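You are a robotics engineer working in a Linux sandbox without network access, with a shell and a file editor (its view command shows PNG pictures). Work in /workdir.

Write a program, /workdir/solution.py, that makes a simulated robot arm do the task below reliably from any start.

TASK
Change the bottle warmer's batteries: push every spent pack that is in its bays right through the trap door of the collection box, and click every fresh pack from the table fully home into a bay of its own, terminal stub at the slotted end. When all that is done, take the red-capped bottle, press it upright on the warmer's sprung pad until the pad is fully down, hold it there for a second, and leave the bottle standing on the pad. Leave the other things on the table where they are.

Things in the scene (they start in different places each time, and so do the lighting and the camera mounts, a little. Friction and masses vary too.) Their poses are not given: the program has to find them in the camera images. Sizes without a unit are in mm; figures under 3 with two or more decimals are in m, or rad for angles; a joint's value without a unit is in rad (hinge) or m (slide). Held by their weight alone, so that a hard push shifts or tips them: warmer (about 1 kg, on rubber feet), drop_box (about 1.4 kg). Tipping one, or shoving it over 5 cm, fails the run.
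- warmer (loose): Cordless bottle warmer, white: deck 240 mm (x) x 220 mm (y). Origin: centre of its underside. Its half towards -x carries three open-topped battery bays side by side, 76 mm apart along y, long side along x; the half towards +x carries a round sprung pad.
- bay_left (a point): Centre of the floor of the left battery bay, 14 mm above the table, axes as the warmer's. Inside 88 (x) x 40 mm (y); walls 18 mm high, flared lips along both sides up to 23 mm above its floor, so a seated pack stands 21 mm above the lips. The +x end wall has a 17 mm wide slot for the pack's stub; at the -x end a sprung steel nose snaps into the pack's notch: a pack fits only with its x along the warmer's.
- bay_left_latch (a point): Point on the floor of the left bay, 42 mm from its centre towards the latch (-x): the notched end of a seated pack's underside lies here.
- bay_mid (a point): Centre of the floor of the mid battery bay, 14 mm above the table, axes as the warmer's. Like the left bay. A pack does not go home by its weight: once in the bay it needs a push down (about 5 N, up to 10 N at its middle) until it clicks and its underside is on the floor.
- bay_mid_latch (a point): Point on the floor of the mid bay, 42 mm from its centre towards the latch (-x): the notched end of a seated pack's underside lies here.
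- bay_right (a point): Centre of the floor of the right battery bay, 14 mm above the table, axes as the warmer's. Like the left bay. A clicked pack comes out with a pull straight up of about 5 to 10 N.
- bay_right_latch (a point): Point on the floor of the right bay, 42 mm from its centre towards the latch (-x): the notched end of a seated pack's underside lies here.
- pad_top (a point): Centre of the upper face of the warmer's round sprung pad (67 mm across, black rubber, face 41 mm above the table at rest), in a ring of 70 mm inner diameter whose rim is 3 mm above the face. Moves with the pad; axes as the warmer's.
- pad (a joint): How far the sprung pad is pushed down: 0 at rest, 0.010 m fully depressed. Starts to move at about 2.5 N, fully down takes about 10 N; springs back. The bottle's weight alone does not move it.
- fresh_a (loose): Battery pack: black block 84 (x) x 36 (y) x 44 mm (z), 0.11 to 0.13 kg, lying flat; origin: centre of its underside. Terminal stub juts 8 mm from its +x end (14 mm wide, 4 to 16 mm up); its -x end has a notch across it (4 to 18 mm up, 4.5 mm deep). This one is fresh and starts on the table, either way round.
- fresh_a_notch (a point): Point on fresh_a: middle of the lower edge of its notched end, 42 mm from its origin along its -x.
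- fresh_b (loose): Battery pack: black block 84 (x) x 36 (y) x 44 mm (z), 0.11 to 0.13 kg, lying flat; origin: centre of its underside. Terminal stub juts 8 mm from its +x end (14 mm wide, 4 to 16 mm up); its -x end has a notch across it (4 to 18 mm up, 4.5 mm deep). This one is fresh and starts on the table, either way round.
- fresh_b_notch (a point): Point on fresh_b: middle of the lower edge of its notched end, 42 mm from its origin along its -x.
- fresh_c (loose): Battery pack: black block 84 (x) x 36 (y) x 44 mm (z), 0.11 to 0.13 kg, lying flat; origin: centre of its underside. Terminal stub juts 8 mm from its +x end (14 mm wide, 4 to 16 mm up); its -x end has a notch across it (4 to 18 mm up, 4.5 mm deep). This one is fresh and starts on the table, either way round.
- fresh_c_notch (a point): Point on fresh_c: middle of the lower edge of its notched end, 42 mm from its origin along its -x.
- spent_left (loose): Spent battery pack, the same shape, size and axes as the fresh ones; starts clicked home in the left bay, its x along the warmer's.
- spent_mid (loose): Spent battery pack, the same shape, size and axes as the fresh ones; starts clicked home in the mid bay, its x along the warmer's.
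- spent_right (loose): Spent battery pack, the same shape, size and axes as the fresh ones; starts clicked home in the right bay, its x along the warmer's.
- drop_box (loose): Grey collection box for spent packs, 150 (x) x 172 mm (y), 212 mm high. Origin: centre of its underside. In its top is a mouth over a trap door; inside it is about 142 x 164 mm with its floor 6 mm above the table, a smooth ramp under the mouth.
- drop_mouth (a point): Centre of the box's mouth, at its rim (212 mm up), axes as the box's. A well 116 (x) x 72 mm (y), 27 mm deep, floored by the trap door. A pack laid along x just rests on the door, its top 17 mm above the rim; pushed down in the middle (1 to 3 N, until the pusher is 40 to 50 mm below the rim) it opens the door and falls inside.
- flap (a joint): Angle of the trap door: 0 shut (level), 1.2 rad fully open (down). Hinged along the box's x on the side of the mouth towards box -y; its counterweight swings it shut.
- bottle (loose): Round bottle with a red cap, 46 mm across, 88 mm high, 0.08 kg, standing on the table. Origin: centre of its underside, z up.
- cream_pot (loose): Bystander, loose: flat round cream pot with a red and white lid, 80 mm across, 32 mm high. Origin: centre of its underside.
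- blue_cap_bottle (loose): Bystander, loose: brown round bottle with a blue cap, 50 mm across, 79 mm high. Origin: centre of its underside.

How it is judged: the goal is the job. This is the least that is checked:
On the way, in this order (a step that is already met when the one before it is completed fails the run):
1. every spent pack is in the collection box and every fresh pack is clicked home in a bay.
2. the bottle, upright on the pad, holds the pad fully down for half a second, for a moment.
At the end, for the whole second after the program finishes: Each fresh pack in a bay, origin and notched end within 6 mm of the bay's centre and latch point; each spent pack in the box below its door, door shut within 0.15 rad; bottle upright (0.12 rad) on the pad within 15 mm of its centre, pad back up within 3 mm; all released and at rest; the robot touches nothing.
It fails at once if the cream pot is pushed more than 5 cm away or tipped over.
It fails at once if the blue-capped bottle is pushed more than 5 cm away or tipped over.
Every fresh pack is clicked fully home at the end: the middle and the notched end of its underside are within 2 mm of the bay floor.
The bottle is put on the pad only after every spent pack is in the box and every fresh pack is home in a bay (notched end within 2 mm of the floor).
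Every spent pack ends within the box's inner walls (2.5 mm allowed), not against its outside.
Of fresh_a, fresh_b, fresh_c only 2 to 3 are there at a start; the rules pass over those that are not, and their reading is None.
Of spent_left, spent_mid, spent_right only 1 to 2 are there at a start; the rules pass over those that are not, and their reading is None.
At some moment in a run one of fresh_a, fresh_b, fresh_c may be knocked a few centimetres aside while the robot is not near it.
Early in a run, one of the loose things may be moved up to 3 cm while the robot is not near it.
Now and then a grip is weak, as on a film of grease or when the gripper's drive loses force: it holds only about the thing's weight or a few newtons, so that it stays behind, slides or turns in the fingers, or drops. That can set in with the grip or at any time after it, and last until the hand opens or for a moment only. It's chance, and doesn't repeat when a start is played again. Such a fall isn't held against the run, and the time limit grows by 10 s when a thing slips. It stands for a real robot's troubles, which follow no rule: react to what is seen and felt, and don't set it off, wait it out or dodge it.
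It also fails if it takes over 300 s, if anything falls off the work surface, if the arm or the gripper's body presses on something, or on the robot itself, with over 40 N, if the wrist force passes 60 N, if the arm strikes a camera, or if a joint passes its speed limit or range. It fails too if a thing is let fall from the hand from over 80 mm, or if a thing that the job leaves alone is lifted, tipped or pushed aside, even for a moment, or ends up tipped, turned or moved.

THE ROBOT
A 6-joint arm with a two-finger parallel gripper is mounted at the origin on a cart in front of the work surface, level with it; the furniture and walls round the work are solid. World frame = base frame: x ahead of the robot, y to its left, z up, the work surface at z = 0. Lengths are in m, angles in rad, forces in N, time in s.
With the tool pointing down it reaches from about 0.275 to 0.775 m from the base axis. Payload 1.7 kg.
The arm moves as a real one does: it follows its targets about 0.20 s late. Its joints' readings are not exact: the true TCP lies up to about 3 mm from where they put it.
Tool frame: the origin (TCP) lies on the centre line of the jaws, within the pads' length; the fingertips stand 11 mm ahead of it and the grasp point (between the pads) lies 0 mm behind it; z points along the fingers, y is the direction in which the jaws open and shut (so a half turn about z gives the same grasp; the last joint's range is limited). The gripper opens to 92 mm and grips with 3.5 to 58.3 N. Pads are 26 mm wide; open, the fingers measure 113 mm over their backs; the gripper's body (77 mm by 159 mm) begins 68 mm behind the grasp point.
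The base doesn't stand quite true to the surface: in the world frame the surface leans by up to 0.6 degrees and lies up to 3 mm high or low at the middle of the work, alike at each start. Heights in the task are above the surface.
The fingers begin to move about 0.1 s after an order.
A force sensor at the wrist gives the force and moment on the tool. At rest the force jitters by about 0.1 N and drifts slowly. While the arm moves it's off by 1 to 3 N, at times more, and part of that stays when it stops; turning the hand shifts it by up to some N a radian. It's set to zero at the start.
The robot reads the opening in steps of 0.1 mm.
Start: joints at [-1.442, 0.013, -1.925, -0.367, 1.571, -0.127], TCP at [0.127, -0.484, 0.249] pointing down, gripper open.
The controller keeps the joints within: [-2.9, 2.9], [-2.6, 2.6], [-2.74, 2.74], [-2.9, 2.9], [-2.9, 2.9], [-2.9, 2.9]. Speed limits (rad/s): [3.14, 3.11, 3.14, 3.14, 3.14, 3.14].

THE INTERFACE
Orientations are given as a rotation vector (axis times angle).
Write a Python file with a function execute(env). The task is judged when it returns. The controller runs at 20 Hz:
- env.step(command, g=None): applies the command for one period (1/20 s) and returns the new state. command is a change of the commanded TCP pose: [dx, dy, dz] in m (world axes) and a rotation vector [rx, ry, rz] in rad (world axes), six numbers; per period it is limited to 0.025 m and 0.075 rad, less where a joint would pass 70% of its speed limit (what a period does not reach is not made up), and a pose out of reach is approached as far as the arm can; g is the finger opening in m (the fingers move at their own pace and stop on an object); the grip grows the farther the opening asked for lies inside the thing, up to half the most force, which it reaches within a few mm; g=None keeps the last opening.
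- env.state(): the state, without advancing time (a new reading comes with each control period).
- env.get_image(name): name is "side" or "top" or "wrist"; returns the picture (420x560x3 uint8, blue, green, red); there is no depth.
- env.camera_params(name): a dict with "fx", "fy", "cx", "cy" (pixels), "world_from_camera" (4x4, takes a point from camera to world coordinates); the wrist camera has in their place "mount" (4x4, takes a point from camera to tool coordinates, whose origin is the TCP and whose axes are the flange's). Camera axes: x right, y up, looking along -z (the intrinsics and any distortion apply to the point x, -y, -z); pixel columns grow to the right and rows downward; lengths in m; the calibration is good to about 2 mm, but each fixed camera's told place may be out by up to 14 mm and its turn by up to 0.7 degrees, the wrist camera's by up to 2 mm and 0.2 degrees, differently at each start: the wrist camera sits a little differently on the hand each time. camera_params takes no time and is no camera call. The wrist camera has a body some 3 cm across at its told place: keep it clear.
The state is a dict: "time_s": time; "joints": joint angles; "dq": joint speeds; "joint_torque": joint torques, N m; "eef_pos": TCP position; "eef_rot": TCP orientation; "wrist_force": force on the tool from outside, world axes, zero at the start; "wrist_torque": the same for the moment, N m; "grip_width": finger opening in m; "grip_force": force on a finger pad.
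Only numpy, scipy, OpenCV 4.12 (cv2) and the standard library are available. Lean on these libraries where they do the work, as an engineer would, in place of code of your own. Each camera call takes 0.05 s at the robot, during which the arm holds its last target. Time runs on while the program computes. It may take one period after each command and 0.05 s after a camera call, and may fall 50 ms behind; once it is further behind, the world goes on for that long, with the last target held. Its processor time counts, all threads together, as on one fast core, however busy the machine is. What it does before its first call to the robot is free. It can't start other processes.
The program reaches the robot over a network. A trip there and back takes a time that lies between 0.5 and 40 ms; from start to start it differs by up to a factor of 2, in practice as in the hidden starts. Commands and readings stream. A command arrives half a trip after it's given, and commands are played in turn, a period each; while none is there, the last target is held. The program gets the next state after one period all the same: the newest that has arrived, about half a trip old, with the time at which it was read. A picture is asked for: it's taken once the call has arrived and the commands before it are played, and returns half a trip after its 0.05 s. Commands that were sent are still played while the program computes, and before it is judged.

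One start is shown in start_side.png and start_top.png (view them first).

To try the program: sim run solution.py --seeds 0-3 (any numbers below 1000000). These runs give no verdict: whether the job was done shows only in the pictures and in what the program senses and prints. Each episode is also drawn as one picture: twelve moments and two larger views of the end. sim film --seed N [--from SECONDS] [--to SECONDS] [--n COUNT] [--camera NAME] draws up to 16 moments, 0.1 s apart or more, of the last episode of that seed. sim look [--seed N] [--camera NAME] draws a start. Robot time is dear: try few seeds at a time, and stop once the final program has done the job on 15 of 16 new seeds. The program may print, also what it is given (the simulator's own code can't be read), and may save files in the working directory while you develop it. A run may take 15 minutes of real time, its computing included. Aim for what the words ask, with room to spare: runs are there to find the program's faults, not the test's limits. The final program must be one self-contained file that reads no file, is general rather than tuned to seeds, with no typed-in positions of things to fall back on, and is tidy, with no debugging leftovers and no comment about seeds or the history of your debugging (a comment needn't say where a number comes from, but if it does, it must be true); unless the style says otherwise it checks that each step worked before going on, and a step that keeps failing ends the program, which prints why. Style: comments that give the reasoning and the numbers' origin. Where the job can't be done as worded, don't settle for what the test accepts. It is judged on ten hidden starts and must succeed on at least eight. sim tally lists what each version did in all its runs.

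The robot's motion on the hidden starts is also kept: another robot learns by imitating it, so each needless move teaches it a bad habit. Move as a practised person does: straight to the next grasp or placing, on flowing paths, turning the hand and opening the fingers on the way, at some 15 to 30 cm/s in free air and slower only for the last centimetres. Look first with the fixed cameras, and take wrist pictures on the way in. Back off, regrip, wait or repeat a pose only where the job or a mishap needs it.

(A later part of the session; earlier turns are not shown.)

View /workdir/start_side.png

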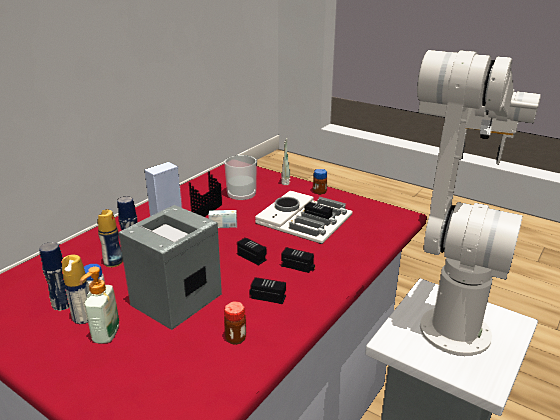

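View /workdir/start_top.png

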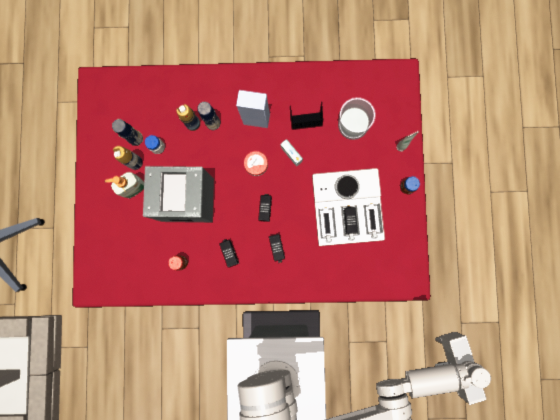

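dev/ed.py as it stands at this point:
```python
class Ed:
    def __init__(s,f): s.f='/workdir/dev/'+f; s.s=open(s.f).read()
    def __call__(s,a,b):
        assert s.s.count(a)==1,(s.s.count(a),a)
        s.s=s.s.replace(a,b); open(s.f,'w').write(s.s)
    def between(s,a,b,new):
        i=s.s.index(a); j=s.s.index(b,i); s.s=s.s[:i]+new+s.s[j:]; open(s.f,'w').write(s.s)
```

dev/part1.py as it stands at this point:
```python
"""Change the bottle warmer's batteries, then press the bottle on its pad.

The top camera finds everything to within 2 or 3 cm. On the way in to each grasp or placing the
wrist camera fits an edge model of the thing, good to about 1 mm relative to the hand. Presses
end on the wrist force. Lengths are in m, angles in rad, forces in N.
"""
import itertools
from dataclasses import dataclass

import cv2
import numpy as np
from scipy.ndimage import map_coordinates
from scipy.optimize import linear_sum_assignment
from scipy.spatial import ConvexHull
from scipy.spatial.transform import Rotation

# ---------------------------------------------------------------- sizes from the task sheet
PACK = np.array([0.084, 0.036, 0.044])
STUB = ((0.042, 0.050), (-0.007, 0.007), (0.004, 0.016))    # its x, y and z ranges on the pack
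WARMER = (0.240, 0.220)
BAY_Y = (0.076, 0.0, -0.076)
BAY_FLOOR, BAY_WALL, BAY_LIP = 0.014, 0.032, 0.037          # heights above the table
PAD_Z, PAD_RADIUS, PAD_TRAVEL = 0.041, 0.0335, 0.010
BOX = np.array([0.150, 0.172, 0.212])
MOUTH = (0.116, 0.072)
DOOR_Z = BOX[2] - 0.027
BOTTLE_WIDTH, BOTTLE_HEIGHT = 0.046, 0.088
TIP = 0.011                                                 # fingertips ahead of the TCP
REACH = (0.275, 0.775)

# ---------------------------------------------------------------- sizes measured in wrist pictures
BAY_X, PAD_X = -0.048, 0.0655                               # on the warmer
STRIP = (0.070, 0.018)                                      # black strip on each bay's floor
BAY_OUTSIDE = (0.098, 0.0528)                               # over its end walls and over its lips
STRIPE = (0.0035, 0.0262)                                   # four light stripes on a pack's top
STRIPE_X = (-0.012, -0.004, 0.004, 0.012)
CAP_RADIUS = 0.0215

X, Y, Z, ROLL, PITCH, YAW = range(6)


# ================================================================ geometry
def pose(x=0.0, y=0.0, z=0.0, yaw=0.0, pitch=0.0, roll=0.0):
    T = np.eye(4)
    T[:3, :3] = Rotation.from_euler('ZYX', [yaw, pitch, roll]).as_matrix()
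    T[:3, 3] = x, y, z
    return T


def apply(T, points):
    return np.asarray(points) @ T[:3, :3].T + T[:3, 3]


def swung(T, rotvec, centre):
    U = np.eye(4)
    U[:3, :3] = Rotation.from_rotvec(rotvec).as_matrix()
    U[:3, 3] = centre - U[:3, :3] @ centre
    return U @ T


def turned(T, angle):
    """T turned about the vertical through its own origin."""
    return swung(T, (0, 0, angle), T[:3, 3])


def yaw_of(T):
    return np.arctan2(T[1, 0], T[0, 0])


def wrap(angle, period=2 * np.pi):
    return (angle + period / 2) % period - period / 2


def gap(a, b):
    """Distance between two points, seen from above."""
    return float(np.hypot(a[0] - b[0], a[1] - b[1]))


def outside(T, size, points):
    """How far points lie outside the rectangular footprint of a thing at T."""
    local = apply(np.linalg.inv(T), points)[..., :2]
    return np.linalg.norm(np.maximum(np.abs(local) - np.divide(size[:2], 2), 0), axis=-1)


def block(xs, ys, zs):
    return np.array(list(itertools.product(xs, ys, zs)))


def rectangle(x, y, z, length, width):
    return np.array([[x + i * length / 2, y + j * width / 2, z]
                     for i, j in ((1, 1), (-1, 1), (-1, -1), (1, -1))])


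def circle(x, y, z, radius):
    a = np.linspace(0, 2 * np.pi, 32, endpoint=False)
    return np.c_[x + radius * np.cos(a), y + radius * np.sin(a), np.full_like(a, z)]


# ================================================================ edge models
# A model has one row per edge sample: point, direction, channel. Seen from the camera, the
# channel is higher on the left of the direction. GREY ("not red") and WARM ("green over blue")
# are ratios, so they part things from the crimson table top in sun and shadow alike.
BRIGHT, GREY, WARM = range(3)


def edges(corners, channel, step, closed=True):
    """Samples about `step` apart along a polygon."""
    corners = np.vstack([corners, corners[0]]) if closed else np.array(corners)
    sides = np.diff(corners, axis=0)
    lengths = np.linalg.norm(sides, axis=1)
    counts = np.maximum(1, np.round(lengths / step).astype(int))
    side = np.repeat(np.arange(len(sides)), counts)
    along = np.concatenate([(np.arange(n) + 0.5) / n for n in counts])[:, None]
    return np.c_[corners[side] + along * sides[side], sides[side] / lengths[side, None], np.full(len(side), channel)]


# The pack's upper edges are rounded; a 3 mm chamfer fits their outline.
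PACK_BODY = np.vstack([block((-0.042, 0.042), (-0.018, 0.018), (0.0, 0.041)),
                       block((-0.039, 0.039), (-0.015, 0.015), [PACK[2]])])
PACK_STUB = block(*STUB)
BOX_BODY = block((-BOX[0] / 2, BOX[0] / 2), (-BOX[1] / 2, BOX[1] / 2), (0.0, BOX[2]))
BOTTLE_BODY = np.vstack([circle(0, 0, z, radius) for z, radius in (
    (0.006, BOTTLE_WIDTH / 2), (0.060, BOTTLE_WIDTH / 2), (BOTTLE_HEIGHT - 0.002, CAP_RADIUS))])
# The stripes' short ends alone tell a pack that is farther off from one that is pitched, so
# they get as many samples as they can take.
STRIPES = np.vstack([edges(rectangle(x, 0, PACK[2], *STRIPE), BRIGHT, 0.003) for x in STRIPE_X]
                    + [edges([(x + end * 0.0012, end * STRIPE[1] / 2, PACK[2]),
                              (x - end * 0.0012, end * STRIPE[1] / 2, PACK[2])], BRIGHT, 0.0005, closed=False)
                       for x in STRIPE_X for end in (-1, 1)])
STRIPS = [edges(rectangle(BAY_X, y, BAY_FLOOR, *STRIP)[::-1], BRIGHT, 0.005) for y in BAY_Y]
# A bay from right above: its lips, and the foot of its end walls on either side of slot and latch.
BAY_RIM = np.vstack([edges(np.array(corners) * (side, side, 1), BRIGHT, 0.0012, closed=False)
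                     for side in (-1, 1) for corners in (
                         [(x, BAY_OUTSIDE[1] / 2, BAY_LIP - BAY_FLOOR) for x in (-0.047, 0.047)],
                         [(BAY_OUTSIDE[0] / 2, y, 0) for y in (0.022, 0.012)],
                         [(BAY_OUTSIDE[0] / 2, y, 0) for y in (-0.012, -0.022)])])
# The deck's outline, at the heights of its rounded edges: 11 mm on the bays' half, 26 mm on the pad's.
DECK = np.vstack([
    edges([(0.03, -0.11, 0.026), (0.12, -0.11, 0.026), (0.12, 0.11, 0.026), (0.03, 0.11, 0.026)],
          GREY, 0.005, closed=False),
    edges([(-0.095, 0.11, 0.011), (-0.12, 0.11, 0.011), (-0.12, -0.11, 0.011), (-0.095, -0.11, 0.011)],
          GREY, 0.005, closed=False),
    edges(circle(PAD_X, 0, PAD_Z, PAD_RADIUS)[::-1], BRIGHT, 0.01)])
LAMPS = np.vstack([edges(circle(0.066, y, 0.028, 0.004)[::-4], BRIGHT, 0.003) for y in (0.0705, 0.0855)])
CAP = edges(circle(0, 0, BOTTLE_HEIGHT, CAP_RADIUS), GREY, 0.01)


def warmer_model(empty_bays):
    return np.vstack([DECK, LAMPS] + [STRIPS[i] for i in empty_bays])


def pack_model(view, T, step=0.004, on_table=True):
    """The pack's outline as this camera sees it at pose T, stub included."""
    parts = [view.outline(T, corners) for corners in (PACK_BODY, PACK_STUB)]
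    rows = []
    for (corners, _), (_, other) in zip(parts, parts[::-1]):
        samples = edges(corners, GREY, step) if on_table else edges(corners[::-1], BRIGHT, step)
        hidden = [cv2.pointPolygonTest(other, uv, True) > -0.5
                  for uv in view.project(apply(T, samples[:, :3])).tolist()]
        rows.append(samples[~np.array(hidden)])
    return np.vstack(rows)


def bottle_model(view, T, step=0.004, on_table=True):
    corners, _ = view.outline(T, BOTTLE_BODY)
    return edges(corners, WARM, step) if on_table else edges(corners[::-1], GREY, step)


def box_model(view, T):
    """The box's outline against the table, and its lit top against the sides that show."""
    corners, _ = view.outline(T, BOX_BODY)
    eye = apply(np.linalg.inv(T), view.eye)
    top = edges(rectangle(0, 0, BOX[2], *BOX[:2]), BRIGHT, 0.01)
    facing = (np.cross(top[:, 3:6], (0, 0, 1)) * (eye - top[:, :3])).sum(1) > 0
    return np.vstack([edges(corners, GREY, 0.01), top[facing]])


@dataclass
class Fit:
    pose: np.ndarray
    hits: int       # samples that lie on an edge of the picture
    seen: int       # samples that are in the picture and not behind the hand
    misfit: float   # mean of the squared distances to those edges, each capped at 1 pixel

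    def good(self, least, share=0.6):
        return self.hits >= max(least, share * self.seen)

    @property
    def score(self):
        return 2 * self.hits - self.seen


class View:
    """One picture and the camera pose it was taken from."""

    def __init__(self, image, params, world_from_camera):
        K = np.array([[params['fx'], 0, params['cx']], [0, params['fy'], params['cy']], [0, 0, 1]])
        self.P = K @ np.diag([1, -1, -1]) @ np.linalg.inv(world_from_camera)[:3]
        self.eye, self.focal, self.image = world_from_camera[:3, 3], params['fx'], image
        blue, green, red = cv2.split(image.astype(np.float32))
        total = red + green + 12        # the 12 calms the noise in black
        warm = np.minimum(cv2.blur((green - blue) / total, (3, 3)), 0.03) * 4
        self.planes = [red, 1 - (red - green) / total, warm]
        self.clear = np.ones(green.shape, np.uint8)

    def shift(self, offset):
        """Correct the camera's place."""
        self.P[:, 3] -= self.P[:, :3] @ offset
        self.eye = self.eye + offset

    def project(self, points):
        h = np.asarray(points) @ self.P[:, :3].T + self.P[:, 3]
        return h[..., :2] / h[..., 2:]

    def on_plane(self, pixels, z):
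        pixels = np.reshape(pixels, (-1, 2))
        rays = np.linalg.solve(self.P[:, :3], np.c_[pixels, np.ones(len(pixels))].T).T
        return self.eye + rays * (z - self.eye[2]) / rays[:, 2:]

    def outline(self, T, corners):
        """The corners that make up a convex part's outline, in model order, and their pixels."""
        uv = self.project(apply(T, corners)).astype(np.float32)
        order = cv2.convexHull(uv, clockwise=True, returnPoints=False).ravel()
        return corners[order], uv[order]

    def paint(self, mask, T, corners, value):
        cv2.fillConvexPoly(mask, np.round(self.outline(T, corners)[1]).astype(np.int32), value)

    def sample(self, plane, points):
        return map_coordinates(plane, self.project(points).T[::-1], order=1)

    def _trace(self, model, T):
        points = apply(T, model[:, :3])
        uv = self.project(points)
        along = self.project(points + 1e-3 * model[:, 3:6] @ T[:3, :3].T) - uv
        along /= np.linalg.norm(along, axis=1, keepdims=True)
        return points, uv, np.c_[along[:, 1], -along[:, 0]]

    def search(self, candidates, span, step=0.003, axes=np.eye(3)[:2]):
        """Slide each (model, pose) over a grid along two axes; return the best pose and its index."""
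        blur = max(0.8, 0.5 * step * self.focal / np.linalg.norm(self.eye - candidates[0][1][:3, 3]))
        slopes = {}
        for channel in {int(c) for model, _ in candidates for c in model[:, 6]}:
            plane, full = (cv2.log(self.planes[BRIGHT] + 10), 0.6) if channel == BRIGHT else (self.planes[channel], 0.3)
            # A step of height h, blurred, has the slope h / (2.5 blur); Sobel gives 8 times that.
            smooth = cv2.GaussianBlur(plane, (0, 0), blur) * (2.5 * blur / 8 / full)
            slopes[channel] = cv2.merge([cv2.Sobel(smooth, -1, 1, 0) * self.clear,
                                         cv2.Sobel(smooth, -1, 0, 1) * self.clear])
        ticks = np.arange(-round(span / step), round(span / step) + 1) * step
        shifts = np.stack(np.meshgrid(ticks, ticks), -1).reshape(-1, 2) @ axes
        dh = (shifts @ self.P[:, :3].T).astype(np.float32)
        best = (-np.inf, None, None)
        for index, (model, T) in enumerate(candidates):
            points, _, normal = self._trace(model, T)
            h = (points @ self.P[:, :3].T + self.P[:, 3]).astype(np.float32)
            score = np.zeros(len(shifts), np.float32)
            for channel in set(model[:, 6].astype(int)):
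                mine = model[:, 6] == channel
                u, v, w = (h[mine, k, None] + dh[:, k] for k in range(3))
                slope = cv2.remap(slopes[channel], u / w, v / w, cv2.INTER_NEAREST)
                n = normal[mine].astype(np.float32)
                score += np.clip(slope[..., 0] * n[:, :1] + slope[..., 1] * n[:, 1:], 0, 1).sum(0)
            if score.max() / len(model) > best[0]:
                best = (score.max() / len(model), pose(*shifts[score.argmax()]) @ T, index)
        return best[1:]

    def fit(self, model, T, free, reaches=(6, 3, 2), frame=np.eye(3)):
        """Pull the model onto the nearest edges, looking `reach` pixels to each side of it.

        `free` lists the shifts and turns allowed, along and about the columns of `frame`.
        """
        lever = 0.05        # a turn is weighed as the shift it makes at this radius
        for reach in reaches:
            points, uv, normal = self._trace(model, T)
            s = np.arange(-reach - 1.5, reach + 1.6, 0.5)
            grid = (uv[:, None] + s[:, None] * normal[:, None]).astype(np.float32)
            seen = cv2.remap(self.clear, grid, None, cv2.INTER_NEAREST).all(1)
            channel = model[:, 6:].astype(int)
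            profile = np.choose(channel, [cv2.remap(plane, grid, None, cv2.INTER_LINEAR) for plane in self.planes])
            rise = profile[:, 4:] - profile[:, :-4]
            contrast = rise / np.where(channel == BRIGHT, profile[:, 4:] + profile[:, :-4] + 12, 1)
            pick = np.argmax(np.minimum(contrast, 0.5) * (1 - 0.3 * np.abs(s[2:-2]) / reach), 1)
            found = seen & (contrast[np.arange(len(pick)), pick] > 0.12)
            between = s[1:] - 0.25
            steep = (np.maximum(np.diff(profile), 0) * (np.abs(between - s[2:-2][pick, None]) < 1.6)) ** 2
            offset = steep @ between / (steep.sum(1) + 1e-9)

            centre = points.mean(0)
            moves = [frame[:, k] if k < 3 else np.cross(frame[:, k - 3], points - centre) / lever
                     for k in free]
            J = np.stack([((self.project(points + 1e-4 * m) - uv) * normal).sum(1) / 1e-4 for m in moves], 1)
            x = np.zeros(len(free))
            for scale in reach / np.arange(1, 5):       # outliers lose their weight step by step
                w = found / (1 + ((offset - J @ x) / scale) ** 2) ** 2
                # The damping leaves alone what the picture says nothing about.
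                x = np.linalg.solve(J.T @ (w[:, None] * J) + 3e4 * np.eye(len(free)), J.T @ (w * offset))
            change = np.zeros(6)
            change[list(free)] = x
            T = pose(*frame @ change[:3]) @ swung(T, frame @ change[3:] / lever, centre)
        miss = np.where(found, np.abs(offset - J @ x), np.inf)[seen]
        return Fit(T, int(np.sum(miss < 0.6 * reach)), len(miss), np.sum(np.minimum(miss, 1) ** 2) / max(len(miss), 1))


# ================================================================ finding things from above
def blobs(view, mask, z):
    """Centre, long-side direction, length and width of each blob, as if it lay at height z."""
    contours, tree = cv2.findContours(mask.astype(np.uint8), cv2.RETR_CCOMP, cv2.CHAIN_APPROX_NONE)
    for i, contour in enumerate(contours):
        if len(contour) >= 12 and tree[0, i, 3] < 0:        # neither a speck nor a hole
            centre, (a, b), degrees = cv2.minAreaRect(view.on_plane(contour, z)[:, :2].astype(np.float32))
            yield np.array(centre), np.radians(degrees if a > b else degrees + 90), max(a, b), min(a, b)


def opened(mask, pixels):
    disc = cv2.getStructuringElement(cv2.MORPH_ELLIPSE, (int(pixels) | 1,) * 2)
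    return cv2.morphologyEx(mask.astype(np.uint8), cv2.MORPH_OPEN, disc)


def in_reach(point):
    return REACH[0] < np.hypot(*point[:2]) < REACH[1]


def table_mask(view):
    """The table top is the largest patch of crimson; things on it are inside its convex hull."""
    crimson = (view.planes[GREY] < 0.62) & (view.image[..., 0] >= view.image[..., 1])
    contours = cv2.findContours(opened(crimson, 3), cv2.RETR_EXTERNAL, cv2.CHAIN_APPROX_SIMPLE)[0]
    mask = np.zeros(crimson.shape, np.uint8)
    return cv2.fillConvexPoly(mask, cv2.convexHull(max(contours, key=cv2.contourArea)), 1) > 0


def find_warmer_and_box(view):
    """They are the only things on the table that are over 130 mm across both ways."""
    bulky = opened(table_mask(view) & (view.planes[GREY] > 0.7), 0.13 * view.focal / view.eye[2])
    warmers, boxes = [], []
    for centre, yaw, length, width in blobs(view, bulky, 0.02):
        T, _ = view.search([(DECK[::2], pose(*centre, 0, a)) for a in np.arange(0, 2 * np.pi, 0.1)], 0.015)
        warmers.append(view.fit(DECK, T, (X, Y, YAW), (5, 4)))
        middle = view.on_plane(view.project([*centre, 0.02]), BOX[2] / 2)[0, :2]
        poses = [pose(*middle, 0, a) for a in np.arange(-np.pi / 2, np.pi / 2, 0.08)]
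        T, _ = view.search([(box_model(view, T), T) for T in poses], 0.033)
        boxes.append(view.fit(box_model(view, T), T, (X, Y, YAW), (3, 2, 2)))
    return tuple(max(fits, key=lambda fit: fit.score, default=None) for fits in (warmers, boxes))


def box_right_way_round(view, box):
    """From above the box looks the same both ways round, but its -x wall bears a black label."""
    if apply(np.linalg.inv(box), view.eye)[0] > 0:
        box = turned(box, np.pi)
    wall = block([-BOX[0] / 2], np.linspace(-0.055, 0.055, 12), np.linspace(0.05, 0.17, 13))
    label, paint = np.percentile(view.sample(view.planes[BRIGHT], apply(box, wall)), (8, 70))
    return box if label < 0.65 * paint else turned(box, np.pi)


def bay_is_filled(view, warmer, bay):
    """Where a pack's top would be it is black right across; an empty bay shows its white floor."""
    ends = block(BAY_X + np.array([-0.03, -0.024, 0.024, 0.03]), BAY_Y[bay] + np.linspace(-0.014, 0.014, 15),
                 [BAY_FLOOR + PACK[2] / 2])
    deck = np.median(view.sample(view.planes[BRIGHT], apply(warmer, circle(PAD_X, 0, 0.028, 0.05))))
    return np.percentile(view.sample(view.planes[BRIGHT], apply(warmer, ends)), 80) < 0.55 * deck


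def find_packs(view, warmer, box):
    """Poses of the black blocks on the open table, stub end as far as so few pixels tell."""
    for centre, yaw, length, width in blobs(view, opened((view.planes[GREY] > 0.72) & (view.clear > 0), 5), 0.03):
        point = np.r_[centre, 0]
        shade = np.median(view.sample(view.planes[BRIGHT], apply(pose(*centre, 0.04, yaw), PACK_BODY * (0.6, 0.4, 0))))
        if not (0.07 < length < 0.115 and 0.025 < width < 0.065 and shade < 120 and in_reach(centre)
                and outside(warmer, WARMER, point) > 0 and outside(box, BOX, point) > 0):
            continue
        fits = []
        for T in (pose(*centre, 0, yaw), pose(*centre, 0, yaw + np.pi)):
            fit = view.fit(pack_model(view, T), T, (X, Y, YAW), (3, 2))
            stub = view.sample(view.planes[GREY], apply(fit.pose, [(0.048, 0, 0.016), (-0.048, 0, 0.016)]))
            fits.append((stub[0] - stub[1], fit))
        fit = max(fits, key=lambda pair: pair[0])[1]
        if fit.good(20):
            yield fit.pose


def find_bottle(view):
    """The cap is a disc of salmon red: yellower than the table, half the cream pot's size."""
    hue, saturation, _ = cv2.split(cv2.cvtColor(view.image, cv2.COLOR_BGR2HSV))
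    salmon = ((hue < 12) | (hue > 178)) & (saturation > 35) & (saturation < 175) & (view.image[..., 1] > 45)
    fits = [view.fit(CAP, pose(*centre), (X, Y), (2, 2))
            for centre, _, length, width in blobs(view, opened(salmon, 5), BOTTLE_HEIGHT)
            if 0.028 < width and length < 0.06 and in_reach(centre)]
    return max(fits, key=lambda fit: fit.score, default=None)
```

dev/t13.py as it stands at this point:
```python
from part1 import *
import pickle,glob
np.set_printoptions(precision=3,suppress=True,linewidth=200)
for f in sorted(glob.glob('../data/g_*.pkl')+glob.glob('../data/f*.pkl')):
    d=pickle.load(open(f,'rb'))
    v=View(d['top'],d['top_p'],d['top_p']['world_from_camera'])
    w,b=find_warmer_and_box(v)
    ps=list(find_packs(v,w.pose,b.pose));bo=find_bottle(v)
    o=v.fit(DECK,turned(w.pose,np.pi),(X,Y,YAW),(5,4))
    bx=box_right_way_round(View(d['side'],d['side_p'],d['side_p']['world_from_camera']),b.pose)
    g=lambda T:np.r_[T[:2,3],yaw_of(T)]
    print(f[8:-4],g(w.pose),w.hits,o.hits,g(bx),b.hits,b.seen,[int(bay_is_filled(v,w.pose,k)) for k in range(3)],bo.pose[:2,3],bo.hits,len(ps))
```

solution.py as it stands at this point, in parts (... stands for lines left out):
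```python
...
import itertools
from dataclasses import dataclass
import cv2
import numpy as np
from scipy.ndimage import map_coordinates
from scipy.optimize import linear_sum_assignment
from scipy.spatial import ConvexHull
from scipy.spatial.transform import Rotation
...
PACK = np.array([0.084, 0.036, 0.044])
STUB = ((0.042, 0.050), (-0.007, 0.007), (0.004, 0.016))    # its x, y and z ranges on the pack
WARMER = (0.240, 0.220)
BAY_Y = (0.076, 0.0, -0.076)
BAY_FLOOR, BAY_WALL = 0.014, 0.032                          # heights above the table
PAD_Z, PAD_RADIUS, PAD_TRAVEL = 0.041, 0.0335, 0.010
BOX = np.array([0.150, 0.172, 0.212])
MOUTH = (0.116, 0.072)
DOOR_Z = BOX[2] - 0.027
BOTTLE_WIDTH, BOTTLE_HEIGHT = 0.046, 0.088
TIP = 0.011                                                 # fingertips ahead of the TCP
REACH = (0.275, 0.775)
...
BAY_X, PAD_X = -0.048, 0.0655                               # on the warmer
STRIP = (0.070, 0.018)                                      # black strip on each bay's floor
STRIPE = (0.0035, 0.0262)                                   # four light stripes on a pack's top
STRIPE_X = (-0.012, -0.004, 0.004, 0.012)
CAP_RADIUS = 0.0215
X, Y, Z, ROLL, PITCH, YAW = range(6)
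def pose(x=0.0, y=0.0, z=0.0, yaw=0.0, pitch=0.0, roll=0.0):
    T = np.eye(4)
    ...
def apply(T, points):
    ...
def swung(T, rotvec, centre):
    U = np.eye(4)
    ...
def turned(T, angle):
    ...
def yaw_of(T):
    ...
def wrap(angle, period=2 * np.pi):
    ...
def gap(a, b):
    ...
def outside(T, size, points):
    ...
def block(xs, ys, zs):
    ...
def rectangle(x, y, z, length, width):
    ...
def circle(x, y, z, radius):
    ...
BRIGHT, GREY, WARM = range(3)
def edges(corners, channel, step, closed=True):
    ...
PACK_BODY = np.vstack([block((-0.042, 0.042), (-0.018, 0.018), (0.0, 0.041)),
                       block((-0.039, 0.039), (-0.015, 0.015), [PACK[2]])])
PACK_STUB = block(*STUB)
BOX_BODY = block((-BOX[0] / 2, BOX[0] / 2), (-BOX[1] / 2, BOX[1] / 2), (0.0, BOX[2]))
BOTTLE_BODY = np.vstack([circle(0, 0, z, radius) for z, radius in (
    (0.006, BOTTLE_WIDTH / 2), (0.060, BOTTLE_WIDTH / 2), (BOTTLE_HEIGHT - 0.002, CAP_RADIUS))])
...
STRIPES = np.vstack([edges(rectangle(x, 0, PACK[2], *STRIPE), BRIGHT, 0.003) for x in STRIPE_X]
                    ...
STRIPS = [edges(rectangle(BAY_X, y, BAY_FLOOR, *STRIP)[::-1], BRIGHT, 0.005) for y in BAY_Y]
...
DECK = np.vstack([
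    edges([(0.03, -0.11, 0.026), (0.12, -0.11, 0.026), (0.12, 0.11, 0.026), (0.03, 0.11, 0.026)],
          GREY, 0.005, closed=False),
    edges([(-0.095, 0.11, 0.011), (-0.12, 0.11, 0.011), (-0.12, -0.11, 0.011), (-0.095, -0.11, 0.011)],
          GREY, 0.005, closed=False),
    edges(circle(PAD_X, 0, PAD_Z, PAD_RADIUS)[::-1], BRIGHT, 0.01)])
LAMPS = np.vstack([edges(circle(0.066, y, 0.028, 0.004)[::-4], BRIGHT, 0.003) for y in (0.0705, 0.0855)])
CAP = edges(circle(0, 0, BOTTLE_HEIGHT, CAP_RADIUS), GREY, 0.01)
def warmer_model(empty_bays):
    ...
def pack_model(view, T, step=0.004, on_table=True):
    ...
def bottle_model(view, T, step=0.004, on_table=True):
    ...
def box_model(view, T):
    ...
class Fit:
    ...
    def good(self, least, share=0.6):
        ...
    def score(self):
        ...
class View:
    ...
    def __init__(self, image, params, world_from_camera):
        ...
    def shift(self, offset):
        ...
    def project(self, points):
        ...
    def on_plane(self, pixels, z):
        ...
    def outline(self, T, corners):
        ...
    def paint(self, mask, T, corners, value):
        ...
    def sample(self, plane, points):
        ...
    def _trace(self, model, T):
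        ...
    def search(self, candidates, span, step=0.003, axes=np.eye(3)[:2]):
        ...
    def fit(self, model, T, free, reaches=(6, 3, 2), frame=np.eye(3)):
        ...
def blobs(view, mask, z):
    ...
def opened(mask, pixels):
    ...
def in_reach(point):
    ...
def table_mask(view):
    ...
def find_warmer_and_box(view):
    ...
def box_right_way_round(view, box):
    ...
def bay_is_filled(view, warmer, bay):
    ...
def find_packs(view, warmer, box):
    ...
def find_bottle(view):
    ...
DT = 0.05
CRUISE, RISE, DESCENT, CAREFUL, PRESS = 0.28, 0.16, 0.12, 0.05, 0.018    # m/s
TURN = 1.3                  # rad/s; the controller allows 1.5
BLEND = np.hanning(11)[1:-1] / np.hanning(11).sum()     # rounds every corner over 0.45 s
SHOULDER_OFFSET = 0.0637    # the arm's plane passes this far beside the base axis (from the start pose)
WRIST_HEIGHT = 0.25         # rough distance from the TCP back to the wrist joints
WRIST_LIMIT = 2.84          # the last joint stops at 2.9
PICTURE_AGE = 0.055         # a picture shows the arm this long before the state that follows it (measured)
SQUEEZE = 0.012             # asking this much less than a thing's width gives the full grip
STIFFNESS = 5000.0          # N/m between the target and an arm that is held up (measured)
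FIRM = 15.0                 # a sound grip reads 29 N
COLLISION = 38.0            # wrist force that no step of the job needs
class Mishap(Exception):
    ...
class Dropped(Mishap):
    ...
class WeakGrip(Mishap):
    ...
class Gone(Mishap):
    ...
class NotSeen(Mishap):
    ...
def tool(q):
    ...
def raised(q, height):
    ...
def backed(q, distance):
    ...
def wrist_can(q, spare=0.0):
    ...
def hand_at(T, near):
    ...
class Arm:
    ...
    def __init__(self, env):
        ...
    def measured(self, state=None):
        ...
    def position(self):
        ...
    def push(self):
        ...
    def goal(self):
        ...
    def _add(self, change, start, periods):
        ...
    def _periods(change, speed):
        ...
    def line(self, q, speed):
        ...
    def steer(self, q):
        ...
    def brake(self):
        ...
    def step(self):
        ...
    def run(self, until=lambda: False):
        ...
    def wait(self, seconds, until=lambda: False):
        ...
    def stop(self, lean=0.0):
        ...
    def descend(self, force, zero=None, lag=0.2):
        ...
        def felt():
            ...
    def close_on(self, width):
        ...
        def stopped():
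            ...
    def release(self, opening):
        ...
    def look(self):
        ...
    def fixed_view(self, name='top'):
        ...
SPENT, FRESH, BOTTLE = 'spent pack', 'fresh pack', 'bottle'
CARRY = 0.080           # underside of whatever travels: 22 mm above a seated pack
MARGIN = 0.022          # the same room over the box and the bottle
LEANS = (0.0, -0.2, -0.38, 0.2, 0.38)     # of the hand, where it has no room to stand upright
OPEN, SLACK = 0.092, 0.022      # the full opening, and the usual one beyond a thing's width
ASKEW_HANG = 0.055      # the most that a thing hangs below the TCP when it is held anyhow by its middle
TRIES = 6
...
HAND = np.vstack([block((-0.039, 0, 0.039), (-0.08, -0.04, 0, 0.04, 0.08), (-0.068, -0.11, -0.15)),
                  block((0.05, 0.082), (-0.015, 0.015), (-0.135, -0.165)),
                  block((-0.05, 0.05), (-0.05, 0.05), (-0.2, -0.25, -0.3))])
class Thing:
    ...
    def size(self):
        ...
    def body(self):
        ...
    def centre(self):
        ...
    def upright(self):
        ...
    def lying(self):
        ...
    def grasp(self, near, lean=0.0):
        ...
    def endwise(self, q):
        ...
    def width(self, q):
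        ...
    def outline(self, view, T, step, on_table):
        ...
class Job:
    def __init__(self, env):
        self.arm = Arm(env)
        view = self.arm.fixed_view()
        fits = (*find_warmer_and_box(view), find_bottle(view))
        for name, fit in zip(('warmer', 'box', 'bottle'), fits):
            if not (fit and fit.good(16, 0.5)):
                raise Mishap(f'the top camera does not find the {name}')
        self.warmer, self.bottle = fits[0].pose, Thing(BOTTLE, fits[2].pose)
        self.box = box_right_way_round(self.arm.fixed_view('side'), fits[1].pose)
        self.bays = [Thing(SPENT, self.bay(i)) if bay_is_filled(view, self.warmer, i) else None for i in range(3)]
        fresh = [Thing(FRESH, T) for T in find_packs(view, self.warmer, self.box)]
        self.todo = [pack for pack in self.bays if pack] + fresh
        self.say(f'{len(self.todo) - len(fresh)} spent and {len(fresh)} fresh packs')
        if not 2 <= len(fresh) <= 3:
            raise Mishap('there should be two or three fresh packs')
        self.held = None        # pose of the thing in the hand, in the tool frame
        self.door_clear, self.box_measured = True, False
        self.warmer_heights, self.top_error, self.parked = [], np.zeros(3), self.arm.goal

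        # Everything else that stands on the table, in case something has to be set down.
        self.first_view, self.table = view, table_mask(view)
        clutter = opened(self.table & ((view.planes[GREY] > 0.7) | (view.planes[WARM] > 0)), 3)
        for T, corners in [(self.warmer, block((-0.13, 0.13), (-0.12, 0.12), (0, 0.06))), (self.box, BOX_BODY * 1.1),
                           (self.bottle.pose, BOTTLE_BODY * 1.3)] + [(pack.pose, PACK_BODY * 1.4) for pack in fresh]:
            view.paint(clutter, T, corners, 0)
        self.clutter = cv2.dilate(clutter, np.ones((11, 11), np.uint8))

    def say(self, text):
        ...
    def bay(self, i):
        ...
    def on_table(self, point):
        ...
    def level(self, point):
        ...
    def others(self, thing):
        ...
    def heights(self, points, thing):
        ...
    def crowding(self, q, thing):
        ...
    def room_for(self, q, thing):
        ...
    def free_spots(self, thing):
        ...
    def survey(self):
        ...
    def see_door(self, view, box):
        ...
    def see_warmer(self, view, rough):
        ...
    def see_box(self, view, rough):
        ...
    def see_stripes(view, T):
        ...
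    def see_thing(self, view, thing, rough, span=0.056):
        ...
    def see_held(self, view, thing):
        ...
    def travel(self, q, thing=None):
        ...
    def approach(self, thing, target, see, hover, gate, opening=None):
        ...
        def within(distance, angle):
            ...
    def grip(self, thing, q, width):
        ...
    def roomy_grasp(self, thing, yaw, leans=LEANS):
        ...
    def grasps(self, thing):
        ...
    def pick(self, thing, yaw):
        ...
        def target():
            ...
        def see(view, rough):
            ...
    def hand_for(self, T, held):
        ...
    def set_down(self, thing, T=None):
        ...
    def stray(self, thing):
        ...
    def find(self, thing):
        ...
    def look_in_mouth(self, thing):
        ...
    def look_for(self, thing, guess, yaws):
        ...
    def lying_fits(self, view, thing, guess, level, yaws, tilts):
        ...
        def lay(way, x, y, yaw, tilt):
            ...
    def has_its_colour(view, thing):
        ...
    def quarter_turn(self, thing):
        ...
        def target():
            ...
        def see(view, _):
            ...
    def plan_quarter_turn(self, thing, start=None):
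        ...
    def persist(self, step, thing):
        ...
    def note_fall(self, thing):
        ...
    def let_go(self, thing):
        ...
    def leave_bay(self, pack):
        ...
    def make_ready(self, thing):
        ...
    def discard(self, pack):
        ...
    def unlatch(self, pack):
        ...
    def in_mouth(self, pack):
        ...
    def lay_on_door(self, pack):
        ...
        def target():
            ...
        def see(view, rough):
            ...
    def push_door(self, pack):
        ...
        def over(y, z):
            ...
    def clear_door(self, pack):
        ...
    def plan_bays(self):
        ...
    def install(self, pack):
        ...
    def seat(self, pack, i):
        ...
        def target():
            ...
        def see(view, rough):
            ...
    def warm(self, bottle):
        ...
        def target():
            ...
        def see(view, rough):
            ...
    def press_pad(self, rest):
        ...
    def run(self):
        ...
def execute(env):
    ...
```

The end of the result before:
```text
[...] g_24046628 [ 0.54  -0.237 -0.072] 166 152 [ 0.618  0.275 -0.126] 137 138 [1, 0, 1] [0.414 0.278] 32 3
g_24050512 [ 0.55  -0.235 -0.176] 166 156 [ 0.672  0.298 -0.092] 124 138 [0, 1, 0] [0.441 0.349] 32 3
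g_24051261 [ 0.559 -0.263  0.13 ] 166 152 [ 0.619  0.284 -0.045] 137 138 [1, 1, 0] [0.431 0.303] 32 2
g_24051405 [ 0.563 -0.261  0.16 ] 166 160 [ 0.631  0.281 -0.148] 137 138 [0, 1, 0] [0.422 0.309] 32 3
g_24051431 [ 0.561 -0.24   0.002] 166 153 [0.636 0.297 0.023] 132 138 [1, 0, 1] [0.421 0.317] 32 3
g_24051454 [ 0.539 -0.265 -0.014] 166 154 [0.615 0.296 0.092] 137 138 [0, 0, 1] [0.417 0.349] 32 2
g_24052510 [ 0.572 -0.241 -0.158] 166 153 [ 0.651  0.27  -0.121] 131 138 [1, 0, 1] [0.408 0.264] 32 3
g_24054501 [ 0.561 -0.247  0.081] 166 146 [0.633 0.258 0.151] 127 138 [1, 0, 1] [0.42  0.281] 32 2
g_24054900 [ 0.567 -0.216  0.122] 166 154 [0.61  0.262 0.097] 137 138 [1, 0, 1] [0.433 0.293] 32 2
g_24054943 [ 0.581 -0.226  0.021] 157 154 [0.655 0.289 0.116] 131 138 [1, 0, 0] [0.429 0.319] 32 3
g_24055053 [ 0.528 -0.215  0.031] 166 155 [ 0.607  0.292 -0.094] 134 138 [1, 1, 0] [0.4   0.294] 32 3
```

```bash
cd /workdir/dev; python3 - <<'E'
from ed import Ed
r=Ed('part1.py')
r('''        T, _ = view.search([(DECK[::2], pose(*centre, 0, a)) for a in np.arange(0, 2 * np.pi, 0.1)], 0.015)
        warmers.append(view.fit(DECK, T, (X, Y, YAW), (5, 4)))
''','''        T, _ = view.search([(DECK[::2], pose(*centre, 0, a)) for a in np.arange(0, 2 * np.pi, 0.1)], 0.015)
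        # Its outline is nearly square: the pad tells which way round it stands.
        T = max((turned(T, k * np.pi / 2) for k in range(4)), key=lambda T: pad_contrast(view, T))
        warmers.append(view.fit(DECK, T, (X, Y, YAW), (6, 5, 4, 3)))
''')
r('''def find_warmer_and_box(view):''','''def pad_contrast(view, warmer):
    """How much lighter the bare deck on either side of the pad is than the pad."""
    pad = np.vstack([circle(PAD_X, 0, PAD_Z, radius) for radius in (0.012, 0.024)])
    deck = block(np.linspace(0.035, 0.1, 8), (-0.09, -0.075, -0.06, 0.06, 0.075, 0.09), [0.028])
    pad, deck = (view.sample(view.planes[BRIGHT], apply(warmer, points)) for points in (pad, deck))
    return np.percentile(deck, 30) - np.percentile(pad, 80)


def find_warmer_and_box(view):''')
r=Ed('part3.py')
r('''        self.say(f'{len(self.todo) - len(fresh)} spent and {len(fresh)} fresh packs')
        if not 2 <= len(fresh) <= 3:
            raise Mishap('there should be two or three fresh packs')
''','''        spent = len(self.todo) - len(fresh)
        self.say(f'{spent} spent and {len(fresh)} fresh packs')
        if spent not in (1, 2) or len(fresh) not in (2, 3):
            raise Mishap('there should be one or two spent packs and two or three fresh ones')
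''')
E
sed -i 's/w.hits,o.hits,/w.hits,np.round([pad_contrast(v,turned(w.pose,k*np.pi\/2)) for k in range(4)]),/' t13.py; python3 t13.py | awk '{print}' | cut -c1-150
```

```text
f0 [ 0.567 -0.258 -0.2  ] 166 [ 211.  -11. -201. -135.] [0.652 0.298 0.054] 132 138 [0, 0, 1] [0.429 0.337] 32 2
f1 [ 0.545 -0.184  0.179] 166 [ 211. -125. -186.  -61.] [ 0.612  0.291 -0.032] 138 138 [1, 0, 0] [0.411 0.327] 32 2
f10 [ 0.575 -0.255 -0.145] 166 [198. -23.  90. -30.] [0.63  0.265 0.098] 137 138 [0, 1, 0] [0.405 0.304] 32 3
f11 [ 0.519 -0.241 -0.183] 166 [ 215. -154. -207. -163.] [ 0.597  0.297 -0.114] 133 138 [1, 0, 1] [0.389 0.333] 32 3
f12 [ 0.544 -0.192 -0.136] 166 [ 219. -127.  -37.  -31.] [ 0.628  0.273 -0.124] 138 138 [1, 1, 0] [0.406 0.349] 32 2
f13 [ 0.589 -0.203 -0.1  ] 166 [ 175.  -24. -150. -122.] [ 0.63   0.309 -0.15 ] 134 138 [0, 0, 1] [0.445 0.311] 32 2
f14 [ 0.571 -0.239  0.152] 166 [ 219. -122. -184.  -51.] [0.631 0.293 0.072] 138 138 [1, 0, 0] [0.425 0.303] 32 3
f15 [ 0.563 -0.207 -0.179] 166 [176. -17.  78. -23.] [ 0.631  0.267 -0.046] 137 138 [0, 1, 0] [0.408 0.301] 32 2
f16 [ 0.551 -0.26  -0.058] 166 [ 212. -117. -179.  -24.] [0.627 0.241 0.103] 138 138 [1, 0, 0] [0.428 0.325] 32 3
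f17 [ 0.556 -0.257 -0.054] 166 [178. -16.  99. -23.] [0.604 0.279 0.026] 138 138 [0, 1, 0] [0.398 0.327] 32 3
f2 [ 0.556 -0.251 -0.163] 166 [ 218.  -88.  -48. -158.] [ 0.648  0.294 -0.135] 136 138 [0, 1, 1] [0.436 0.339] 32 3
f3 [ 0.535 -0.276  0.036] 166 [ 215. -111. -162. -131.] [ 0.613  0.262 -0.101] 137 138 [1, 0, 1] [0.41  0.312] 32 3
f4 [ 0.563 -0.233 -0.177] 166 [ 211.  -16. -186. -131.] [ 0.625  0.272 -0.113] 137 138 [0, 0, 1] [0.42  0.312] 32 3
f5 [ 0.567 -0.215 -0.093] 166 [ 211.  -24. -155. -129.] [ 0.613  0.268 -0.152] 136 138 [0, 0, 1] [0.434 0.298] 32 2
f6 [ 0.559 -0.26  -0.042] 166 [ 174. -104.  -34.  -16.] [ 0.647  0.278 -0.048] 136 138 [1, 1, 0] [0.436 0.29 ] 32 3
f7 [ 0.569 -0.208 -0.103] 166 [217. -19. 118. -29.] [0.625 0.296 0.104] 134 138 [0, 1, 0] [0.403 0.328] 32 3
f8 [ 0.546 -0.208  0.113] 166 [208. -16. 101. -32.] [ 0.647  0.265 -0.044] 138 138 [0, 1, 0] [0.419 0.318] 32 3
f9 [ 0.588 -0.252  0.108] 166 [210. -14.  70. -35.] [0.655 0.302 0.118] 131 138 [0, 1, 0] [0.422 0.344] 32 3
g_23688161 [ 0.541 -0.249  0.146] 166 [ 174. -102.  -36.  -23.] [ 0.654  0.298 -0.147] 130 138 [1, 1, 0] [0.442 0.321] 32 2
g_23977682 [ 0.562 -0.248  0.151] 166 [ 161.  -97. -160. -116.] [0.64  0.284 0.107] 138 138 [1, 0, 1] [0.415 0.322] 32 3
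g_23980441 [ 0.54  -0.223 -0.006] 166 [ 140.  -54. -153. -136.] [ 0.61   0.266 -0.02 ] 138 138 [0, 0, 1] [0.408 0.345] 32 2
g_23981652 [ 0.54  -0.217  0.152] 166 [ 178.  -90. -136.  -18.] [0.639 0.255 0.102] 138 138 [1, 0, 0] [0.428 0.302] 32 2
g_23982020 [ 0.552 -0.237 -0.045] 166 [214. -34.  85. -35.] [ 0.633  0.258 -0.035] 131 138 [0, 1, 0] [0.428 0.292] 32 3
g_23982186 [ 0.541 -0.218  0.1  ] 166 [156. -26.  73. -28.] [0.6   0.286 0.053] 137 138 [0, 1, 0] [0.394 0.335] 32 3
g_23982742 [ 0.571 -0.237  0.008] 166 [ 214.  -99. -167.  -38.] [0.62  0.307 0.041] 132 138 [1, 0, 0] [0.434 0.345] 32 3
g_23982800 [ 0.58  -0.235 -0.027] 166 [ 190.  -95. -155. -141.] [0.632 0.268 0.096] 137 138 [1, 0, 1] [0.422 0.309] 32 2
g_23983179 [ 0.528 -0.198 -0.082] 166 [ 184.  -46.  -54. -118.] [0.634 0.263 0.062] 138 138 [0, 1, 1] [0.423 0.303] 32 3
g_23983482 [ 0.548 -0.191 -0.085] 166 [ 212. -117. -170. -137.] [0.65  0.307 0.122] 132 138 [1, 0, 1] [0.417 0.324] 32 2
g_23984174 [ 0.55  -0.22   0.117] 166 [ 213. -129. -196. -159.] [0.645 0.263 0.002] 137 138 [1, 0, 1] [0.442 0.305] 32 3
g_23985020 [ 0.593 -0.22  -0.13 ] 166 [ 175.  -44. -156. -121.] [ 0.64   0.271 -0.035] 137 138 [0, 0, 1] [0.443 0.335] 32 3
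g_23985240 [ 0.525 -0.255  0.028] 166 [ 216.  -12. -146. -137.] [0.614 0.276 0.072] 133 138 [0, 0, 1] [0.429 0.293] 32 2
g_24000175 [ 0.538 -0.235  0.021] 166 [ 218. -114. -167.  -51.] [ 0.62   0.276 -0.017] 138 138 [1, 0, 0] [0.425 0.313] 32 2
g_24003972 [ 0.568 -0.209 -0.04 ] 166 [ 214. -117.  -45.  -23.] [ 0.637  0.285 -0.01 ] 134 138 [1, 1, 0] [0.437 0.3  ] 32 3
g_24005308 [ 0.547 -0.214  0.175] 166 [ 217. -127. -176.  -18.] [ 0.616  0.272 -0.029] 137 138 [1, 0, 0] [0.436 0.294] 32 3
g_24007637 [ 0.575 -0.289  0.159] 166 [ 217. -126.  -43.  -50.] [0.631 0.254 0.016] 137 138 [1, 1, 0] [0.437 0.282] 32 3
g_24008426 [ 0.595 -0.231  0.143] 166 [ 210. -108.  -52.  -25.] [0.669 0.292 0.073] 132 138 [1, 1, 0] [0.452 0.331] 32 3
g_24009262 [ 0.557 -0.241  0.164] 166 [ 173. -126. -142.  -42.] [0.662 0.31  0.008] 129 138 [1, 0, 0] [0.412 0.317] 32 3
g_24009326 [ 0.525 -0.26   0.143] 166 [ 210.  -14. -183. -130.] [0.595 0.26  0.129] 137 138 [0, 0, 1] [0.406 0.334] 32 3
g_24009536 [ 0.581 -0.235  0.052] 166 [ 202. -112. -155. -123.] [0.628 0.291 0.043] 133 138 [1, 0, 1] [0.416 0.299] 32 3
g_24009550 [ 0.553 -0.268  0.002] 166 [ 216. -126. -182.  -25.] [0.626 0.26  0.098] 138 138 [1, 0, 0] [0.428 0.296] 32 3
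g_24010632 [ 0.535 -0.279  0.003] 166 [ 213. -100. -195.  -19.] [0.645 0.283 0.127] 135 138 [1, 0, 0] [0.43  0.326] 32 3
g_24013269 [ 0.558 -0.219 -0.095] 166 [216. -33.  96. -34.] [0.61  0.287 0.087] 137 138 [0, 1, 0] [0.432 0.305] 32 2
g_24013765 [ 0.567 -0.234  0.009] 166 [ 175. -105. -163. -137.] [0.635 0.269 0.126] 137 138 [1, 0, 1] [0.442 0.327] 32 2
g_24022450 [ 0.557 -0.283 -0.187] 166 [ 178.  -33.  -40. -125.] [0.625 0.27  0.043] 136 138 [0, 1, 1] [0.405 0.313] 32 2
g_24027065 [ 0.579 -0.246  0.118] 166 [ 217. -120.  -48.  -38.] [ 0.645  0.28  -0.027] 131 138 [1, 1, 0] [0.413 0.299] 32 3
g_24031287 [ 0.529 -0.254  0.146] 166 [ 216.  -35. -199. -127.] [0.604 0.25  0.139] 137 138 [0, 0, 1] [0.392 0.294] 32 2
g_24031805 [ 0.584 -0.278  0.124] 166 [ 211. -139.  -43.  -58.] [0.626 0.268 0.084] 138 138 [1, 1, 0] [0.405 0.292] 32 3
g_24032933 [ 0.553 -0.185 -0.023] 166 [ 210. -117. -183. -134.] [ 0.629  0.312 -0.029] 136 138 [1, 0, 1] [0.425 0.316] 32 2
g_24034748 [ 0.565 -0.21  -0.084] 166 [ 215. -141. -191. -147.] [0.65  0.276 0.148] 138 138 [1, 0, 1] [0.415 0.319] 32 3
g_24034851 [ 0.541 -0.248  0.092] 166 [ 152.   -7.  -38. -117.] [0.65  0.281 0.054] 137 138 [0, 1, 1] [0.413 0.337] 32 2
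g_24035362 [ 0.54  -0.258  0.128] 166 [ 175.  -28.  -36. -135.] [0.629 0.284 0.092] 133 138 [0, 1, 1] [0.416 0.272] 32 3
g_24036627 [ 0.524 -0.195  0.093] 166 [ 210. -116.  -55.  -38.] [0.637 0.284 0.139] 138 138 [1, 1, 0] [0.416 0.316] 32 3
g_24037752 [ 0.532 -0.235  0.165] 166 [ 163. -106. -135.  -33.] [ 0.621  0.26  -0.151] 138 138 [1, 0, 0] [0.4  0.33] 32 3
g_24038369 [ 0.557 -0.192  0.059] 166 [216. -53.  93. -43.] [0.626 0.283 0.091] 137 138 [0, 1, 0] [0.432 0.332] 32 3
g_24038662 [ 0.554 -0.268 -0.063] 166 [175. -16.  95. -21.] [0.629 0.288 0.08 ] 133 138 [0, 1, 0] [0.422 0.299] 32 2
g_24043813 [ 0.562 -0.228 -0.157] 166 [ 212. -115. -183.  -28.] [ 0.632  0.307 -0.149] 131 138 [1, 0, 0] [0.407 0.294] 32 3
g_24046628 [ 0.54  -0.237 -0.071] 166 [ 219. -127. -199. -161.] [ 0.618  0.275 -0.126] 137 138 [1, 0, 1] [0.414 0.278] 32 3
g_24050512 [ 0.55  -0.235 -0.176] 166 [218. -22.  96. -25.] [ 0.672  0.298 -0.092] 124 138 [0, 1, 0] [0.441 0.349] 32 3
g_24051261 [ 0.559 -0.263  0.131] 166 [208. -94. -62. -32.] [ 0.619  0.284 -0.045] 137 138 [1, 1, 0] [0.431 0.303] 32 2
g_24051405 [ 0.563 -0.261  0.159] 166 [172. -18.  97. -31.] [ 0.631  0.281 -0.148] 137 138 [0, 1, 0] [0.422 0.309] 32 3
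g_24051431 [ 0.561 -0.24   0.002] 166 [ 170.  -93. -135. -111.] [0.636 0.297 0.023] 132 138 [1, 0, 1] [0.421 0.317] 32 3
g_24051454 [ 0.539 -0.265 -0.015] 166 [ 206.  -37. -154. -156.] [0.615 0.296 0.092] 137 138 [0, 0, 1] [0.417 0.349] 32 2
g_24052510 [ 0.572 -0.242 -0.157] 166 [ 218. -137. -196. -154.] [ 0.651  0.27  -0.121] 131 138 [1, 0, 1] [0.408 0.264] 32 3
g_24054501 [ 0.561 -0.247  0.08 ] 166 [ 207. -132. -155. -142.] [0.633 0.258 0.151] 127 138 [1, 0, 1] [0.42  0.281] 32 2
g_24054900 [ 0.567 -0.216  0.123] 166 [ 182.  -83. -177. -114.] [0.61  0.262 0.097] 137 138 [1, 0, 1] [0.433 0.293] 32 2
g_24054943 [ 0.581 -0.226  0.021] 156 [ 111. -111. -158.  -10.] [0.655 0.289 0.116] 131 138 [1, 0, 0] [0.429 0.319] 32 3
g_24055053 [ 0.528 -0.215  0.032] 166 [ 215. -131.  -46.  -19.] [ 0.607  0.292 -0.094] 134 138 [1, 1, 0] [0.4   0.294] 32 3
```

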